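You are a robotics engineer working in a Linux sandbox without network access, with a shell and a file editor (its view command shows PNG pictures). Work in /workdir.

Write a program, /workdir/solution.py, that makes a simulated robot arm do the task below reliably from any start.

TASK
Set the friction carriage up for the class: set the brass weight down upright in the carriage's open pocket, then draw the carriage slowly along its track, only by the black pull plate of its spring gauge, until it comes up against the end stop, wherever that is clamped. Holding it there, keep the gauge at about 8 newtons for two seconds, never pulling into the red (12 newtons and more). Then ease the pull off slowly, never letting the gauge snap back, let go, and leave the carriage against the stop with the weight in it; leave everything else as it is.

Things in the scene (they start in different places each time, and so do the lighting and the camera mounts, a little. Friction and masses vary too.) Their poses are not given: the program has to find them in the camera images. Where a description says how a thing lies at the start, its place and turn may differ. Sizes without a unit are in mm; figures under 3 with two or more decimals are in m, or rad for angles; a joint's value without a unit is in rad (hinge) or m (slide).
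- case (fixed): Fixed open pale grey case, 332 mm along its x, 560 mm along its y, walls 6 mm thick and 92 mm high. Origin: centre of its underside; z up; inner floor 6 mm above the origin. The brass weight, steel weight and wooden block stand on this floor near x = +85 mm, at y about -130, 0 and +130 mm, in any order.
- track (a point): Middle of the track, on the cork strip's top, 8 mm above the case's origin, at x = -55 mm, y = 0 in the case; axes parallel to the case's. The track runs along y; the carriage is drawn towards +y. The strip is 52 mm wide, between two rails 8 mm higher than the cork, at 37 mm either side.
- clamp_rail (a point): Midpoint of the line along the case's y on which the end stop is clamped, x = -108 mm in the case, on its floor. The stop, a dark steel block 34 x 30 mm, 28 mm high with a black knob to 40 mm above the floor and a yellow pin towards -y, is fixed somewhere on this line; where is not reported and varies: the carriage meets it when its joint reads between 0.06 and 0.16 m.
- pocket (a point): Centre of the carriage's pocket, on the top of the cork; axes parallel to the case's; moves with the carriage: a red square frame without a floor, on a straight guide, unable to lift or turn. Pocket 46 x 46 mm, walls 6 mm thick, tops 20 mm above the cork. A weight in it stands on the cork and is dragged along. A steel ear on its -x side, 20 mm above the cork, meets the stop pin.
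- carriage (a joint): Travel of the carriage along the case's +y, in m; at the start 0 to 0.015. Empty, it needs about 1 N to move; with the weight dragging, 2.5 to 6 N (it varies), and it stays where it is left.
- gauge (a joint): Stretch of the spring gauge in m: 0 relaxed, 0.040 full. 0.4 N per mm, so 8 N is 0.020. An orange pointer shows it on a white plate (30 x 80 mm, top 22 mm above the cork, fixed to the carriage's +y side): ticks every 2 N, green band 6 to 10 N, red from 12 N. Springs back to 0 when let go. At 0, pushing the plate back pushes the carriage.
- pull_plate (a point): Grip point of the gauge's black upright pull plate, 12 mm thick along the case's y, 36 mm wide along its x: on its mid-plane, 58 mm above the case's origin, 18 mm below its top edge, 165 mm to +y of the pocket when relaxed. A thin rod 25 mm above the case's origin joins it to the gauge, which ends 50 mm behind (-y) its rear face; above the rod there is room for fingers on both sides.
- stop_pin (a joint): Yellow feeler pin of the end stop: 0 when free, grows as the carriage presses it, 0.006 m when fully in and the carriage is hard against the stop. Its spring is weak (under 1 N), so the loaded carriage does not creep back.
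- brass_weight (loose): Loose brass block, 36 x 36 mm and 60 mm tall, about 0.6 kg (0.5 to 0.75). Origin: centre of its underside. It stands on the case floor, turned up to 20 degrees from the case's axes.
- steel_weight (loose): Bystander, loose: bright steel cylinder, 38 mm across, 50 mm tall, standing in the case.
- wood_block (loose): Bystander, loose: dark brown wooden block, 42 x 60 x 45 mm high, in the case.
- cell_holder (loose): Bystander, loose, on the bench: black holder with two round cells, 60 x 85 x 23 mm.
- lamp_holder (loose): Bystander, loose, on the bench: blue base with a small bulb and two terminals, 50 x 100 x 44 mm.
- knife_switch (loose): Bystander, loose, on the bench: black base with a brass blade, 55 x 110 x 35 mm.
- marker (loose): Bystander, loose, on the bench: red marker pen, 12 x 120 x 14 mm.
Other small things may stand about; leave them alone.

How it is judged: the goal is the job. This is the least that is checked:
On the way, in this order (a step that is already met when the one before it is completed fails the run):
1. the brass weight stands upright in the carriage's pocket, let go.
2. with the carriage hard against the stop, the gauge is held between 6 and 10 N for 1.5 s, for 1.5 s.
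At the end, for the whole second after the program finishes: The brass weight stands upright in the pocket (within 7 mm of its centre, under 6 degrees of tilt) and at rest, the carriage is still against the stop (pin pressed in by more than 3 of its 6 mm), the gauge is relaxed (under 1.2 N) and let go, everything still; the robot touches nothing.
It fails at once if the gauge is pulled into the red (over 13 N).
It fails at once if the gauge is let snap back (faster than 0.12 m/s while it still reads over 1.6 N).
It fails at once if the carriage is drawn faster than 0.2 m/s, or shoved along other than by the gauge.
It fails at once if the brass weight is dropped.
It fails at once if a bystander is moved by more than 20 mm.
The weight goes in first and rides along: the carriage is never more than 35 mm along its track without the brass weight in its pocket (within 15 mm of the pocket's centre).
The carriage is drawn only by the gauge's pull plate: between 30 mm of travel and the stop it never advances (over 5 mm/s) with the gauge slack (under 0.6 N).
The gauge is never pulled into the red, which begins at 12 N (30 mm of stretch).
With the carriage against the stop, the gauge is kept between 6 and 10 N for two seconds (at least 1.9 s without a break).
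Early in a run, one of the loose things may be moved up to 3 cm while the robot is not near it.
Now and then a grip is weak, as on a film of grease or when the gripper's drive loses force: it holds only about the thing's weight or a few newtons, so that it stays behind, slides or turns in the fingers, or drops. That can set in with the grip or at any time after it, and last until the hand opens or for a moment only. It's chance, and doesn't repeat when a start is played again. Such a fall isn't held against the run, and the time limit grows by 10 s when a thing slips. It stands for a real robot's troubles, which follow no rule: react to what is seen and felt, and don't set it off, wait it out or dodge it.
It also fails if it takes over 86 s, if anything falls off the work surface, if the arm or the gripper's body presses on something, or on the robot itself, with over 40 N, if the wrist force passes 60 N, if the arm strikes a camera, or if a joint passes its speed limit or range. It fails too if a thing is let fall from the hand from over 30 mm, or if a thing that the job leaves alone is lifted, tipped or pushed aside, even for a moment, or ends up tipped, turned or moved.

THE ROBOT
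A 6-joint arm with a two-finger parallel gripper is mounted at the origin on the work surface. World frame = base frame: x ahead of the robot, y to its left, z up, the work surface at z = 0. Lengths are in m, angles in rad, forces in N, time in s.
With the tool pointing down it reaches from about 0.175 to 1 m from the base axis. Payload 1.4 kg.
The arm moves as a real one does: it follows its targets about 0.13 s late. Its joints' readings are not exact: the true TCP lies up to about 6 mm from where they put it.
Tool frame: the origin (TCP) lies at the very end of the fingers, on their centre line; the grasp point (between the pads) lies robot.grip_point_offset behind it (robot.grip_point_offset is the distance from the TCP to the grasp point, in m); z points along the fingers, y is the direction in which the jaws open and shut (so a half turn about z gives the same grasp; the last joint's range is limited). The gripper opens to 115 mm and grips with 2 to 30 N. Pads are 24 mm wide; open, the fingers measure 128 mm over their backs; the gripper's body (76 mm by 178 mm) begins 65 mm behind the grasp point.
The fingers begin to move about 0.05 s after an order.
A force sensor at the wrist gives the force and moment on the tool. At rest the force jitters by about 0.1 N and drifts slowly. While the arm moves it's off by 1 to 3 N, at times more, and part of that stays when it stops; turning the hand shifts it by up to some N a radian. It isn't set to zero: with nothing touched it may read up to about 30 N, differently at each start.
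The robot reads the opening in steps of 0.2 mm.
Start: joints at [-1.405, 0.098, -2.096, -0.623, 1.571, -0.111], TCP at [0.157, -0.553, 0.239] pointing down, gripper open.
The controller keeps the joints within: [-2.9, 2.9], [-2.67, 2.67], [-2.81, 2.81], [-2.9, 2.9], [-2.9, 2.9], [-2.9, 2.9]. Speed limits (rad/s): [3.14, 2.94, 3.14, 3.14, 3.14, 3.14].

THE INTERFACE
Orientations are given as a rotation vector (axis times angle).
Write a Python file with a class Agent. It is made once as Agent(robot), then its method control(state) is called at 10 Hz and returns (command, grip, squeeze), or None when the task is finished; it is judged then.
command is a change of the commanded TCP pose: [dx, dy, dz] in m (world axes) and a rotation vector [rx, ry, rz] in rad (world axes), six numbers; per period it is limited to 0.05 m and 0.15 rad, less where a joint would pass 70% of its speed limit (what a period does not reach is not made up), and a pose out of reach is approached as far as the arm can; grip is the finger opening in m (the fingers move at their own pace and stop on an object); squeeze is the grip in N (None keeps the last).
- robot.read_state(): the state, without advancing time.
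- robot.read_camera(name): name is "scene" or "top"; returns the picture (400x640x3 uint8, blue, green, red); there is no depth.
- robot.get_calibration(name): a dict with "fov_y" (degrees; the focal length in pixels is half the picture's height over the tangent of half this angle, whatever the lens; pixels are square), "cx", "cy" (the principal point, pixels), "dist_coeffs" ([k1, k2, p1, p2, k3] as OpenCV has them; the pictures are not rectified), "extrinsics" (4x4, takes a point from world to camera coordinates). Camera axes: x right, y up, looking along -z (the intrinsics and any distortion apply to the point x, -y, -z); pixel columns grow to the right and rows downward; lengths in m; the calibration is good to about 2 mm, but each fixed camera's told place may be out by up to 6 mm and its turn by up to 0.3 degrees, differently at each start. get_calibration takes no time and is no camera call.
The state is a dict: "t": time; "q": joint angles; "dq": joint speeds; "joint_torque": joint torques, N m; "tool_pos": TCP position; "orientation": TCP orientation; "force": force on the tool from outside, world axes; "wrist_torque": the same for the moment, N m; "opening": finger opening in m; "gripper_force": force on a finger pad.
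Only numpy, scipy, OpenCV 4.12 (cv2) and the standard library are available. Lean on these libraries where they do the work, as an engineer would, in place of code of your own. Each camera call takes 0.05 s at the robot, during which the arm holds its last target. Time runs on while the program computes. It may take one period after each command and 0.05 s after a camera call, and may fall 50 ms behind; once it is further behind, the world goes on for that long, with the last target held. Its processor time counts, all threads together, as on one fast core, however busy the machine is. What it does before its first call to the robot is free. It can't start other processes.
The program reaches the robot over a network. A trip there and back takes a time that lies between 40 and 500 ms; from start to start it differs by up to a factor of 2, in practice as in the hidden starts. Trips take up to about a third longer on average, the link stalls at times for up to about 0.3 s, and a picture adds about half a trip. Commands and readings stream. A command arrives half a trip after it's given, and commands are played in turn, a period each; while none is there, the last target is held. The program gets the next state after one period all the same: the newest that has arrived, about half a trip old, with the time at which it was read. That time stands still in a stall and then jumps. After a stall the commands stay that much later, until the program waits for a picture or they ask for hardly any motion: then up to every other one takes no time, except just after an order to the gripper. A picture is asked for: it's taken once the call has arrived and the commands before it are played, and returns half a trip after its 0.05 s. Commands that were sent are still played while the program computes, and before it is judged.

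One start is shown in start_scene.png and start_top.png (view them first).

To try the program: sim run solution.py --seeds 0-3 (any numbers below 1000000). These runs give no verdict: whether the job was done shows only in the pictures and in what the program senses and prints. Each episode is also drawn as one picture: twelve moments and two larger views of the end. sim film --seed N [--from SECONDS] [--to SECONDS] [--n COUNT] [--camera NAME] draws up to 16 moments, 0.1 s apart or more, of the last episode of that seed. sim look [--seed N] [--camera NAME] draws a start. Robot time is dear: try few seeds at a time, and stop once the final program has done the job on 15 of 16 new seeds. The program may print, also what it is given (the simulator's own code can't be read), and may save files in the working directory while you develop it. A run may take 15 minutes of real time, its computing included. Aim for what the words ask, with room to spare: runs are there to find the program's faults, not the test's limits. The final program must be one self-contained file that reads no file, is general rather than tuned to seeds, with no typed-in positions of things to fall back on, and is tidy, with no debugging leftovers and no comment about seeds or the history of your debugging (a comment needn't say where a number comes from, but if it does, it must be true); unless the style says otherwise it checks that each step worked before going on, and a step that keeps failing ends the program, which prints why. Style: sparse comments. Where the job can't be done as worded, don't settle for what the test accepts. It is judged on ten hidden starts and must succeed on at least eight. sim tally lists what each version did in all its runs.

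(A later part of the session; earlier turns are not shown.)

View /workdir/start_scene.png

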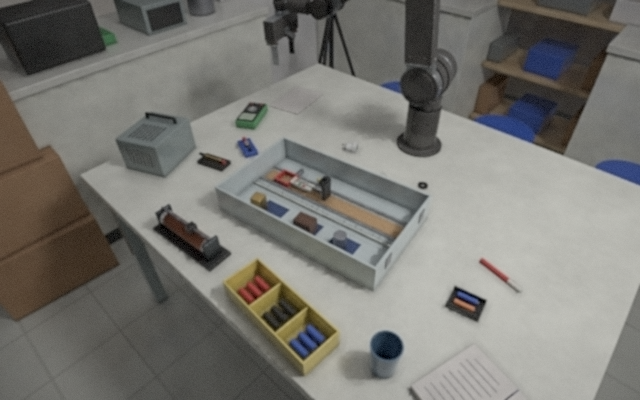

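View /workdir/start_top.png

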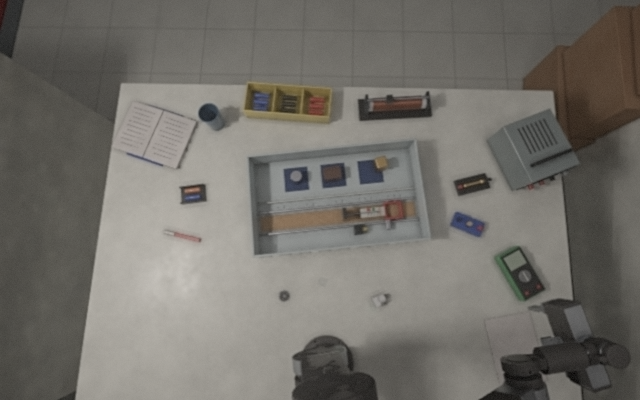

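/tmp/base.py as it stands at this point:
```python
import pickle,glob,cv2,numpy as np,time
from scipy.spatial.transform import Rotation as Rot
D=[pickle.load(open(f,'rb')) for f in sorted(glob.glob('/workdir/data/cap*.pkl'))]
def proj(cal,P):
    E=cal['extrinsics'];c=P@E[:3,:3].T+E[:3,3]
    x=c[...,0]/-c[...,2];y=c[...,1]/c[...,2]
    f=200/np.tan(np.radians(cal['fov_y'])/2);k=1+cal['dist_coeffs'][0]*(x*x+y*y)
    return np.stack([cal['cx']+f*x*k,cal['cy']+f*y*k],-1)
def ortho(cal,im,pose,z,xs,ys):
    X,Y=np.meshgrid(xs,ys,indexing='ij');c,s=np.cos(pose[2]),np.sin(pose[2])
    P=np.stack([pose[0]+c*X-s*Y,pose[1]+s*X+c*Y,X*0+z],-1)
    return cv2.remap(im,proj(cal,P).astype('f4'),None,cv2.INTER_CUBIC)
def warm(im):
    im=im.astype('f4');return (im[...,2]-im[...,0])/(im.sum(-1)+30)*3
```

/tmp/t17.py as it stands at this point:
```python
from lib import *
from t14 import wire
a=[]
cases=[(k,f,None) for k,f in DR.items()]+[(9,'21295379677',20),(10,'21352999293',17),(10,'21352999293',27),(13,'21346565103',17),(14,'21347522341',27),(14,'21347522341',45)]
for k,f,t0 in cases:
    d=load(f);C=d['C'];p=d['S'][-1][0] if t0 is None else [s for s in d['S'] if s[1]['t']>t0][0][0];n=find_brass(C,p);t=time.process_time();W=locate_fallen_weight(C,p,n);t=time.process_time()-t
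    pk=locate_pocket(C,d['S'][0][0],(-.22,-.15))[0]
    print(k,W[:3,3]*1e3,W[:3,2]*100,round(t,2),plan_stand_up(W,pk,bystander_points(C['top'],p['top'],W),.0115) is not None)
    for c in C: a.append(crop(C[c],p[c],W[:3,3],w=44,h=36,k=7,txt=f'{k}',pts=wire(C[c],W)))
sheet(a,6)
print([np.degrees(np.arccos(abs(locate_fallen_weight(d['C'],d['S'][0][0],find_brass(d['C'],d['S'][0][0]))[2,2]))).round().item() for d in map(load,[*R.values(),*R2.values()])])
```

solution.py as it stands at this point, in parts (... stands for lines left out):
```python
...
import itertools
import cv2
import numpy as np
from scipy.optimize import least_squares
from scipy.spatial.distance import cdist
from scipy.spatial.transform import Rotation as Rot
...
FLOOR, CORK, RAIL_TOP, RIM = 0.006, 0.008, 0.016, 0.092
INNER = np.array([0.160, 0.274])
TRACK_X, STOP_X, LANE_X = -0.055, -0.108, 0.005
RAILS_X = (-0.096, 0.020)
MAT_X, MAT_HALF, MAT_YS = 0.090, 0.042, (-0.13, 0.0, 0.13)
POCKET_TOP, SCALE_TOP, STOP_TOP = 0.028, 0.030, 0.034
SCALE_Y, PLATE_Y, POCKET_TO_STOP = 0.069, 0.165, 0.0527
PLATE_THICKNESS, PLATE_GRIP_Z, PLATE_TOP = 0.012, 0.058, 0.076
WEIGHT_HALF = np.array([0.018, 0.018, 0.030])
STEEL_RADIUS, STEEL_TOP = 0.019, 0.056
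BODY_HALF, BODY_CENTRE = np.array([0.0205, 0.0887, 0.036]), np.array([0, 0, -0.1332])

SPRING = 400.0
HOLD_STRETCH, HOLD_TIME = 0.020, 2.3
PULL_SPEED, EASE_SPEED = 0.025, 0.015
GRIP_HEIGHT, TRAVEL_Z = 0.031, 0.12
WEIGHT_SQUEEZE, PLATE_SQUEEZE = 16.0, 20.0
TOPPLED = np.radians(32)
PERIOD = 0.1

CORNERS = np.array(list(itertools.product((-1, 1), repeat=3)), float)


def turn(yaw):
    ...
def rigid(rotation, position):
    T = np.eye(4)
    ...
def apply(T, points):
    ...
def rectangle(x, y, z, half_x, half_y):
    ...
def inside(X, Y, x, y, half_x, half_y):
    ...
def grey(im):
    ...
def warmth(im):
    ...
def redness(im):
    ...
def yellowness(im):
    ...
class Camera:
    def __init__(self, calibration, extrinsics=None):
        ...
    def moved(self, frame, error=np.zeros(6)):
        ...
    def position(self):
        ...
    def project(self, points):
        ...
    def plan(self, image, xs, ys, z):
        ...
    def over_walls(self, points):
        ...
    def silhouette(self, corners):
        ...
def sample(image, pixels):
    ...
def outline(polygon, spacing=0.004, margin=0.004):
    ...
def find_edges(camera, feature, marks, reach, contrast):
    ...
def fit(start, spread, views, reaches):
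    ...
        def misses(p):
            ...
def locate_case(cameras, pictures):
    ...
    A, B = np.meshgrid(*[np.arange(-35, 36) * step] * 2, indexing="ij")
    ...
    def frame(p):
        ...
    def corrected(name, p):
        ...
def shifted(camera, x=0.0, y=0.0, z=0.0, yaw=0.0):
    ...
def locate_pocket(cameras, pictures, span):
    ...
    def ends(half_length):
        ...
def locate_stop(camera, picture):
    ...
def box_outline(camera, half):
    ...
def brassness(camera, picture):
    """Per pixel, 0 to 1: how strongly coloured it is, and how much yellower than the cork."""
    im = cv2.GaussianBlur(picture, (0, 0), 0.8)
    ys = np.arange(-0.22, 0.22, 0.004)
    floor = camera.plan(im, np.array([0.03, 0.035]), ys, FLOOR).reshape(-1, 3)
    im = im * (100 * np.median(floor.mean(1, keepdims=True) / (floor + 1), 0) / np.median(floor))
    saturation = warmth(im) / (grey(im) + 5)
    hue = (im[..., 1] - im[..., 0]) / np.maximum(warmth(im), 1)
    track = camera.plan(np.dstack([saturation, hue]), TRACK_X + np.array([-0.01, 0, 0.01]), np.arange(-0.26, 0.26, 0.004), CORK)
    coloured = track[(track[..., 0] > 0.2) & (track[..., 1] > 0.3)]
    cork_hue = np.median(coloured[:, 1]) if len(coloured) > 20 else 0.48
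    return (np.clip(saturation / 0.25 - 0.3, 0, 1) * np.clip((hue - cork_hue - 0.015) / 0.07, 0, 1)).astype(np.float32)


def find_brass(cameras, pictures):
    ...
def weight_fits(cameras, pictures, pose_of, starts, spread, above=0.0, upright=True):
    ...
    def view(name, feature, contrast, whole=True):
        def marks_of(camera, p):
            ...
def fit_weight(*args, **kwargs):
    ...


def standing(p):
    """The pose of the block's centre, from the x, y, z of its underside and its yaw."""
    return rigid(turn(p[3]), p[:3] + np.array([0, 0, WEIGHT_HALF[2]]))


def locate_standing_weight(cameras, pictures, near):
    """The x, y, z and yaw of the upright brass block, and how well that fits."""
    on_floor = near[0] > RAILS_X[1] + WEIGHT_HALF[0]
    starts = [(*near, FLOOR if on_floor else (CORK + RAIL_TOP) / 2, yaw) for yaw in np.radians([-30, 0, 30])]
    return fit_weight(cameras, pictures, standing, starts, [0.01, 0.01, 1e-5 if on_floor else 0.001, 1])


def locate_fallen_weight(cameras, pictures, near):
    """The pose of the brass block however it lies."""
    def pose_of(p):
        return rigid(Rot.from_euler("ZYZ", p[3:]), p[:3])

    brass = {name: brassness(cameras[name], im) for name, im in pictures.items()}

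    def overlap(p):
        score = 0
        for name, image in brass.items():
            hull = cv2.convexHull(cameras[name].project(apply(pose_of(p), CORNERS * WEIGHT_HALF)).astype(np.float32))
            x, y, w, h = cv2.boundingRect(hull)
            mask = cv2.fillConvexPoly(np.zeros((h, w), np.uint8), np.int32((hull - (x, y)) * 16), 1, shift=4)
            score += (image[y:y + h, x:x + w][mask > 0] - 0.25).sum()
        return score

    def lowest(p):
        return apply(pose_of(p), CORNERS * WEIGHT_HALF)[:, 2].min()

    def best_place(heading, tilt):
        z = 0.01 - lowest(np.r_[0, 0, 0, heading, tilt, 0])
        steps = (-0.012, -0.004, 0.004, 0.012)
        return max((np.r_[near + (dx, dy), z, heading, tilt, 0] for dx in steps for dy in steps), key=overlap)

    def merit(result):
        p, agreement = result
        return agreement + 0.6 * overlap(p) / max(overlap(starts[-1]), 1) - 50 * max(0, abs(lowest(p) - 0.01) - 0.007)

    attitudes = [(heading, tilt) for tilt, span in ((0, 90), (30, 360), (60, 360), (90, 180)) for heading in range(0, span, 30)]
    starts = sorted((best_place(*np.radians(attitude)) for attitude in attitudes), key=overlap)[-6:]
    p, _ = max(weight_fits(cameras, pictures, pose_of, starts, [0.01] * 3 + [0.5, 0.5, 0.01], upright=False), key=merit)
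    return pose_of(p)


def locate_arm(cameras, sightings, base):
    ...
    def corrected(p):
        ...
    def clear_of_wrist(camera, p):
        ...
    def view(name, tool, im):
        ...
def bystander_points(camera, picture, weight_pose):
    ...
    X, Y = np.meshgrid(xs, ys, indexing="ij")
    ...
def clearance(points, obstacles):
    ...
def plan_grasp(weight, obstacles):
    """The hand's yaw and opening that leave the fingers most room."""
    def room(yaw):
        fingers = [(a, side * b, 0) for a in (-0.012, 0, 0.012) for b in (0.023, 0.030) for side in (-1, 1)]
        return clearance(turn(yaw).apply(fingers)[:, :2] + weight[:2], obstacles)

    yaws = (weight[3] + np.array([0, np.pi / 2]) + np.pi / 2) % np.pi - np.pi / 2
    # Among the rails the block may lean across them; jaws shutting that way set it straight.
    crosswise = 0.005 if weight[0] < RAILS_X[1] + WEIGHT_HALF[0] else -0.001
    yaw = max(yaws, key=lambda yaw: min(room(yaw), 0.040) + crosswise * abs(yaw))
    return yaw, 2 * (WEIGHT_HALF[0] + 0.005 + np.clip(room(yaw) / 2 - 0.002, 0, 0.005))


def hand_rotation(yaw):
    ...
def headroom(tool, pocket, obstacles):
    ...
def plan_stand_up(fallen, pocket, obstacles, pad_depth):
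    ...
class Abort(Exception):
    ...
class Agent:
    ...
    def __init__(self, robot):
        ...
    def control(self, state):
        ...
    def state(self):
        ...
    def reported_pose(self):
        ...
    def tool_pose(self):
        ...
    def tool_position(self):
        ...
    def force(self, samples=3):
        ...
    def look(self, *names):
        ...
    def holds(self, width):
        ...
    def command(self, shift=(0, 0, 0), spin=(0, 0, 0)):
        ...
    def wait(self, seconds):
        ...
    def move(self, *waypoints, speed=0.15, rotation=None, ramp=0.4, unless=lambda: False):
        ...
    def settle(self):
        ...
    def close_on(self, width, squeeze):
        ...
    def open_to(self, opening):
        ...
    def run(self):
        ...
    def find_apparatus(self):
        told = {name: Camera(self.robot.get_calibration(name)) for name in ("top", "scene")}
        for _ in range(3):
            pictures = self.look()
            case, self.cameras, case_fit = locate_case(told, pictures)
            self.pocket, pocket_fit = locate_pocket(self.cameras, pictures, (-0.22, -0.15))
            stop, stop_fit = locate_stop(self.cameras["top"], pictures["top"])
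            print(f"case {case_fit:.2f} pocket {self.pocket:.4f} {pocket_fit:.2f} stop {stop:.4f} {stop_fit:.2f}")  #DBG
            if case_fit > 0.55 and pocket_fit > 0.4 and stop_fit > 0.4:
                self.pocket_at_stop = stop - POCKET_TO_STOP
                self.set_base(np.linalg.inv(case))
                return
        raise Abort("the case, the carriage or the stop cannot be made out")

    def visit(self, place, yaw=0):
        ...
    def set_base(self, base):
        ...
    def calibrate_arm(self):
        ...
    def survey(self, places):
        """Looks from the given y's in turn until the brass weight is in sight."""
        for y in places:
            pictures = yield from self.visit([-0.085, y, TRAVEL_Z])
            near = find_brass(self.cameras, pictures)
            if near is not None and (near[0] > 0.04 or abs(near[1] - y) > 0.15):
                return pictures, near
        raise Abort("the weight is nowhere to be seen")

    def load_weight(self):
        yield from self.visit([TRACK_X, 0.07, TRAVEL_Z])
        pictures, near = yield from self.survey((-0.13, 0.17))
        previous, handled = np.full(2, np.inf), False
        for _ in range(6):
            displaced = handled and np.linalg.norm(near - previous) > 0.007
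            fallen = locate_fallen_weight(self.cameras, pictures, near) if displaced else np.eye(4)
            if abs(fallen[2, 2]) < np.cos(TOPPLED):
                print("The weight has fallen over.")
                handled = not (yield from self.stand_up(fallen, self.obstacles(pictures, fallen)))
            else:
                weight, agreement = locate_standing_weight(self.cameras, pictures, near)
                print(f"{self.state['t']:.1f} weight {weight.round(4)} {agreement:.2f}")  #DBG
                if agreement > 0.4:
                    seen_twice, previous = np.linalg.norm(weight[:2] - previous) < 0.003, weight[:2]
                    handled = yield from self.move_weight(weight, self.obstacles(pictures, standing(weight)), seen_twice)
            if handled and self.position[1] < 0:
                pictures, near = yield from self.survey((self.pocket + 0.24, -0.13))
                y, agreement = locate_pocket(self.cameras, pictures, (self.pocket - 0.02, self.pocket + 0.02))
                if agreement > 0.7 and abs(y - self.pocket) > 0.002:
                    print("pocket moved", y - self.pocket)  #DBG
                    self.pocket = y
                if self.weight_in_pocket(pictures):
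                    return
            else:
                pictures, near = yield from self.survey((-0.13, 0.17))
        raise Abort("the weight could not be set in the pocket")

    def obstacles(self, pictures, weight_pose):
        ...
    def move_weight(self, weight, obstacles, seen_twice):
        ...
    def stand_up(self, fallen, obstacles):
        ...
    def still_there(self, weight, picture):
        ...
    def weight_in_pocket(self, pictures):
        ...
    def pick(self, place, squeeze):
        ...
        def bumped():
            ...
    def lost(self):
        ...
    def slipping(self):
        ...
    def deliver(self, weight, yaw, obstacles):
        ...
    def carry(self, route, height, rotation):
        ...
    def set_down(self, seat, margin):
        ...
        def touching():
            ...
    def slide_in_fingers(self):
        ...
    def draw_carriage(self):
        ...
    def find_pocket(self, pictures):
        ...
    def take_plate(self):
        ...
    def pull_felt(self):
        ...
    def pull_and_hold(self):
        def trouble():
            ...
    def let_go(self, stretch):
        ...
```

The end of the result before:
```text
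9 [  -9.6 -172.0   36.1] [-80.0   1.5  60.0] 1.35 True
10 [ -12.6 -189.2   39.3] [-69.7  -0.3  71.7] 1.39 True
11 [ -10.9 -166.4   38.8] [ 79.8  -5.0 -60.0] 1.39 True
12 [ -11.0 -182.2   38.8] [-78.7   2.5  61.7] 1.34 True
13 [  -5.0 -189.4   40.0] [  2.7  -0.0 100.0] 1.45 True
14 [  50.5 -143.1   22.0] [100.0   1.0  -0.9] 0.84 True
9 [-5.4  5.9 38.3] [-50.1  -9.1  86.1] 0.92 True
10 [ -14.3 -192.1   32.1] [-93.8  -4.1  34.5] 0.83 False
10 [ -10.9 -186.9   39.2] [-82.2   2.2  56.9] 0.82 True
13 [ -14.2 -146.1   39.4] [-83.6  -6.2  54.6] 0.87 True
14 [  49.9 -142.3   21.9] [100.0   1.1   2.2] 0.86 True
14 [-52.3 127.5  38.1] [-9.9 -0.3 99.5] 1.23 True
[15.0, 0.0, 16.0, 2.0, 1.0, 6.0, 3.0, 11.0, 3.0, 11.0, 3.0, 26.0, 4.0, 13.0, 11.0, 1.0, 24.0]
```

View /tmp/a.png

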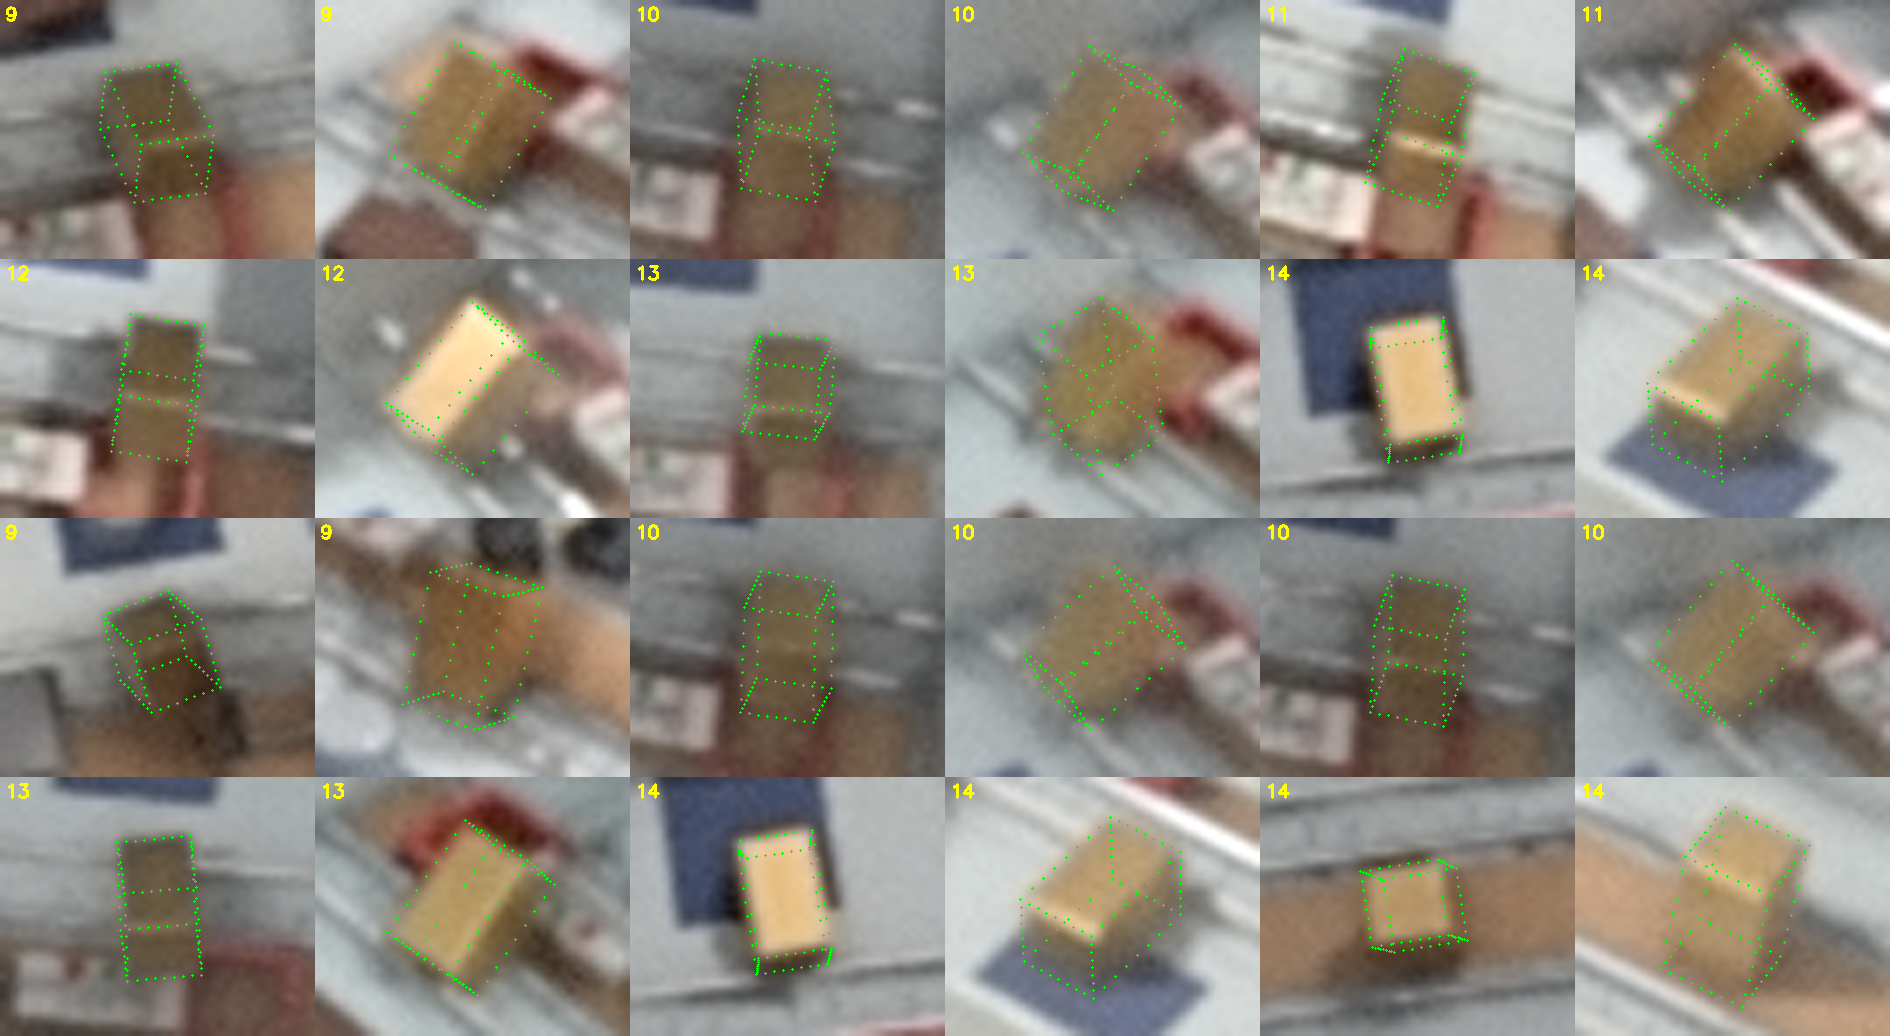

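```bash
cd /workdir; python3 - <<'E'
s=open('solution.py').read()
s=s.replace("def locate_fallen_weight(cameras, pictures, near):","def locate_fallen_weight(cameras, pictures, first_pictures, near):")
s=s.replace("""    brass = {name: brassness(cameras[name], im) for name, im in pictures.items()}
""","""    def warm(im):
        return np.clip(5 * cv2.blur(warmth(im) / (grey(im) + 5), (2, 2), anchor=(0, 0)) - 0.4, 0, 1)

    # Faces that mirror the cork or the pocket lose the brass hue, but are still warm where the case was grey.
    brass = {name: np.maximum(brassness(cameras[name], im), warm(im) - warm(first_pictures[name])) + 0.7 * warm(im) - 0.85
             for name, im in pictures.items()}
""").replace("cv2.blur(warmth(im) / (grey(im) + 5), (2, 2), anchor=(0, 0))","warmth(im) / (grey(im) + 5)").replace("(image[y:y + h, x:x + w][mask > 0] - 0.25).sum()","image[y:y + h, x:x + w][mask > 0].sum()")
s=s.replace("locate_fallen_weight(self.cameras, pictures, near)","locate_fallen_weight(self.cameras, pictures, self.first_pictures, near)")
s=s.replace("                self.pocket_at_stop = stop","                self.first_pictures = pictures\n                self.pocket_at_stop = stop")
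s=s.replace("agreement + 0.6 * overlap(p)","agreement + overlap(p)")
open('solution.py','w').write(s)
E
sed -i "s/locate_fallen_weight(C,p,n)/locate_fallen_weight(C,p,d['S'][0][0],n)/; s/d\['S'\]\[0\]\[0\],find_brass/d['S'][0][0],d['S'][0][0],find_brass/" /tmp/t17.py; OMP_NUM_THREADS=1 python3 /tmp/t17.py | grep -v brass
```

```text
9 [ -10.4 -172.4   36.3] [-83.3  -1.0  55.3] 1.25 True
10 [ -12.3 -189.0   39.2] [-71.3  -0.1  70.1] 1.24 True
11 [ -10.9 -166.4   38.8] [ 79.8  -5.0 -60.0] 1.38 True
12 [ -11.0 -182.2   38.8] [-78.7   2.5  61.7] 1.39 True
13 [ -12.6 -192.1   35.2] [ 83.1   3.9 -55.5] 1.04 True
14 [  50.5 -143.1   22.0] [100.0   1.0  -0.9] 1.14 True
9 [-6.1  5.1 37.5] [-53.3  -8.7  84.2] 0.79 True
10 [ -13.5 -191.4   35.1] [-74.2   4.4  66.9] 0.82 True
10 [ -11.0 -186.8   38.9] [-82.0   2.2  57.2] 0.83 True
13 [ -14.0 -145.7   39.7] [-83.4  -5.9  54.8] 0.84 True
14 [  49.9 -142.3   21.9] [100.0   1.1   2.2] 0.81 True
14 [-52.3 127.5  38.1] [-9.9 -0.3 99.5] 0.82 True
[15.0, 0.0, 16.0, 2.0, 1.0, 6.0, 11.0, 19.0, 41.0, 19.0, 41.0, 26.0, 4.0, 13.0, 1.0, 1.0, 24.0]
```

```bash
cd /workdir; python3 - <<'E'
s=open('solution.py').read()
s=s.replace("            if abs(fallen[2, 2]) < np.cos(TOPPLED):","            if abs(fallen[2, 2]) < np.cos(TOPPLED_ON_FLOOR if on_floor(near) else TOPPLED_ON_RAILS):")
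s=s.replace("TOPPLED = np.radians(32)","TOPPLED_ON_RAILS, TOPPLED_ON_FLOOR = np.radians([30, 50])")
s=s.replace("""    on_floor = near[0] > RAILS_X[1] + WEIGHT_HALF[0]
    starts = [(*near, FLOOR if on_floor else (CORK + RAIL_TOP) / 2, yaw) for yaw in np.radians([-30, 0, 30])]
    return fit_weight(cameras, pictures, standing, starts, [0.01, 0.01, 1e-5 if on_floor else 0.001, 1])""","""    z, z_spread = (FLOOR, 1e-5) if on_floor(near) else (0.01, 0.001)
    starts = [(*near, z, yaw) for yaw in np.radians([-30, 0, 30])]
    return fit_weight(cameras, pictures, standing, starts, [0.01, 0.01, z_spread, 1])""")
s=s.replace("def locate_standing_weight","def on_floor(place):\n    return place[0] > RAILS_X[1] + WEIGHT_HALF[0]\n\n\ndef locate_standing_weight")
s=s.replace("0.005 if weight[0] < RAILS_X[1] + WEIGHT_HALF[0] else -0.001","-0.001 if on_floor(weight) else 0.005").replace("(near[0] > 0.04 or abs","(on_floor(near) or abs")
open('solution.py','w').write(s)
E
cat > faulttail.py <<'E'

_Logged = Agent
class Agent(_Logged):
    _done=False; _rim=False
    def deliver(s,w,yaw,ob):
        if not s._rim and s.pocket_at_stop<-.08:
            s._rim=True; p=s.pocket; s.pocket-=.008; yield from super().deliver(w,yaw,ob); s.pocket=p
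        else: yield from super().deliver(w,yaw,ob)
    def pull_and_hold(s):
        g=super().pull_and_hold(); i=0; first=not s._done; s._done=True
        k=25 if s.pocket_at_stop<-.08 else 75
        while True:
            i+=1
            if first and i==k: s.squeeze=2.0; print('weak',s.state['t'])
            try: yield next(g)
            except StopIteration as e: return e.value
E
cat solution.py logtail.py faulttail.py > fault.py; sim run fault.py --seeds 10,11 | grep -v brass
```

```text
seed 10: ran (69.84 s, 1.37 s of it while the program computed)
  peaks (forces smoothed over 0.04 s; joint_speed as a share of its limit): {'wrist_N': 12.14, 'joint_speed': 0.24}
  printed:
    case 0.91 pocket -0.1914 0.97 stop -0.0591 0.76
    6.9 weight [ 0.0889 -0.1242  0.006  -0.0652] 0.70
    arm [-1.5  2.3 -3.  -2.8 -6.6] 0.68
    9.3 hover [ 0.7  1.5 -0.   0. ] 0.56
    13.3 load 5.5
    height 0.073 yaw -0.07
    16.9 seat 18.9 15.9 [-0.5  0.3  3.4]
    The weight met the pocket's rim.
    22.7 seat -0.4 -2.3 [-0.9  0.   3.8]
    26.4 weight [ 0.0914 -0.1231  0.006  -0.1262] 0.70
    arm [ 0.1  0.2  0.4  0.2 -4.7] 0.69
    32.9 load 5.3
    height 0.073 yaw -0.13
    39.2 seat -0.7 -3.0 [-1.5  0.8  4.4]
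    43.3 in pocket [ 0.3  1.1  0.4 -1.1] 0.68
    46.5 gripped [-0.6  -1.09  0.07]
    weak 48.9417
    The pull had to be broken off.
    54.2 let go [ 2.7  -4.22  0.08] drift [ 0.28 -0.03  0.31]
    56.3 top pocket-stop -0.3 1.00
    56.3 in pocket [ 1.9 -3.7 -1.3 -0.3] 0.81
    59.2 gripped [-1.02 -0.46  0.3 ]
    61.3 gauge 7.90 8.00 force [-1.67 -7.41  0.66]
    66.2 let go [-5.37 -2.41  6.97] drift [-0.15  0.33  0.22]
    68.3 top pocket-stop -0.1 1.00
    68.3 in pocket [ 1.9 -3.8 -1.4  0. ] 0.79
    /workdir/data/run_21549750963.pkl
seed 11: ran (55.28 s, 0.8 s of it while the program computed)
  peaks (forces smoothed over 0.04 s; joint_speed as a share of its limit): {'wrist_N': 9.96, 'joint_speed': 0.23}
  printed:
    case 0.89 pocket -0.1822 1.00 stop -0.0042 0.97
    6.8 weight [ 0.0713  0.1387  0.006  -0.8119] 0.77
    arm [-4.3 -0.2 -1.2  4.4  8.6] 0.69
    9.4 hover [ 1.2  1.1 -0.   0.8] 0.67
    13.5 load 5.6
    height 0.073 yaw 0.76
    20.8 seat -0.9 -2.7 [-0.6  0.1  3.4]
    24.5 in pocket [ 0.9  0.6  0.8 -6.5] 0.84
    27.8 gripped [-0.72 -0.42  0.37]
    34.8 gauge 8.24 8.12 force [ 3.17 -7.44  3.9 ]
    weak 35.7083
    The pull had to be broken off.
    38.6 let go [ 3.06 -4.64  2.35] drift [-0.1  -0.09 -0.08]
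    40.9 top pocket-stop 0.1 0.75
    40.9 in pocket [ 1.4 -2.9 -0.4  0.3] 0.86
    43.9 gripped [-0.89 -0.4  -0.02]
    45.9 gauge 8.18 8.12 force [-1.98 -7.28  1.46]
    51.7 let go [-3.89 -1.1   5.51] drift [-0.13  0.08  0.2 ]
    53.8 top pocket-stop -0.1 0.85
    53.8 in pocket [ 1.2 -2.7  0.  -0.7] 0.89
    /workdir/data/run_21537564302.pkl
seed 10 drawn, picture: /workdir/pics/film_38_10.png
seed 11 drawn, picture: /workdir/pics/film_38_11.png
2 run
```

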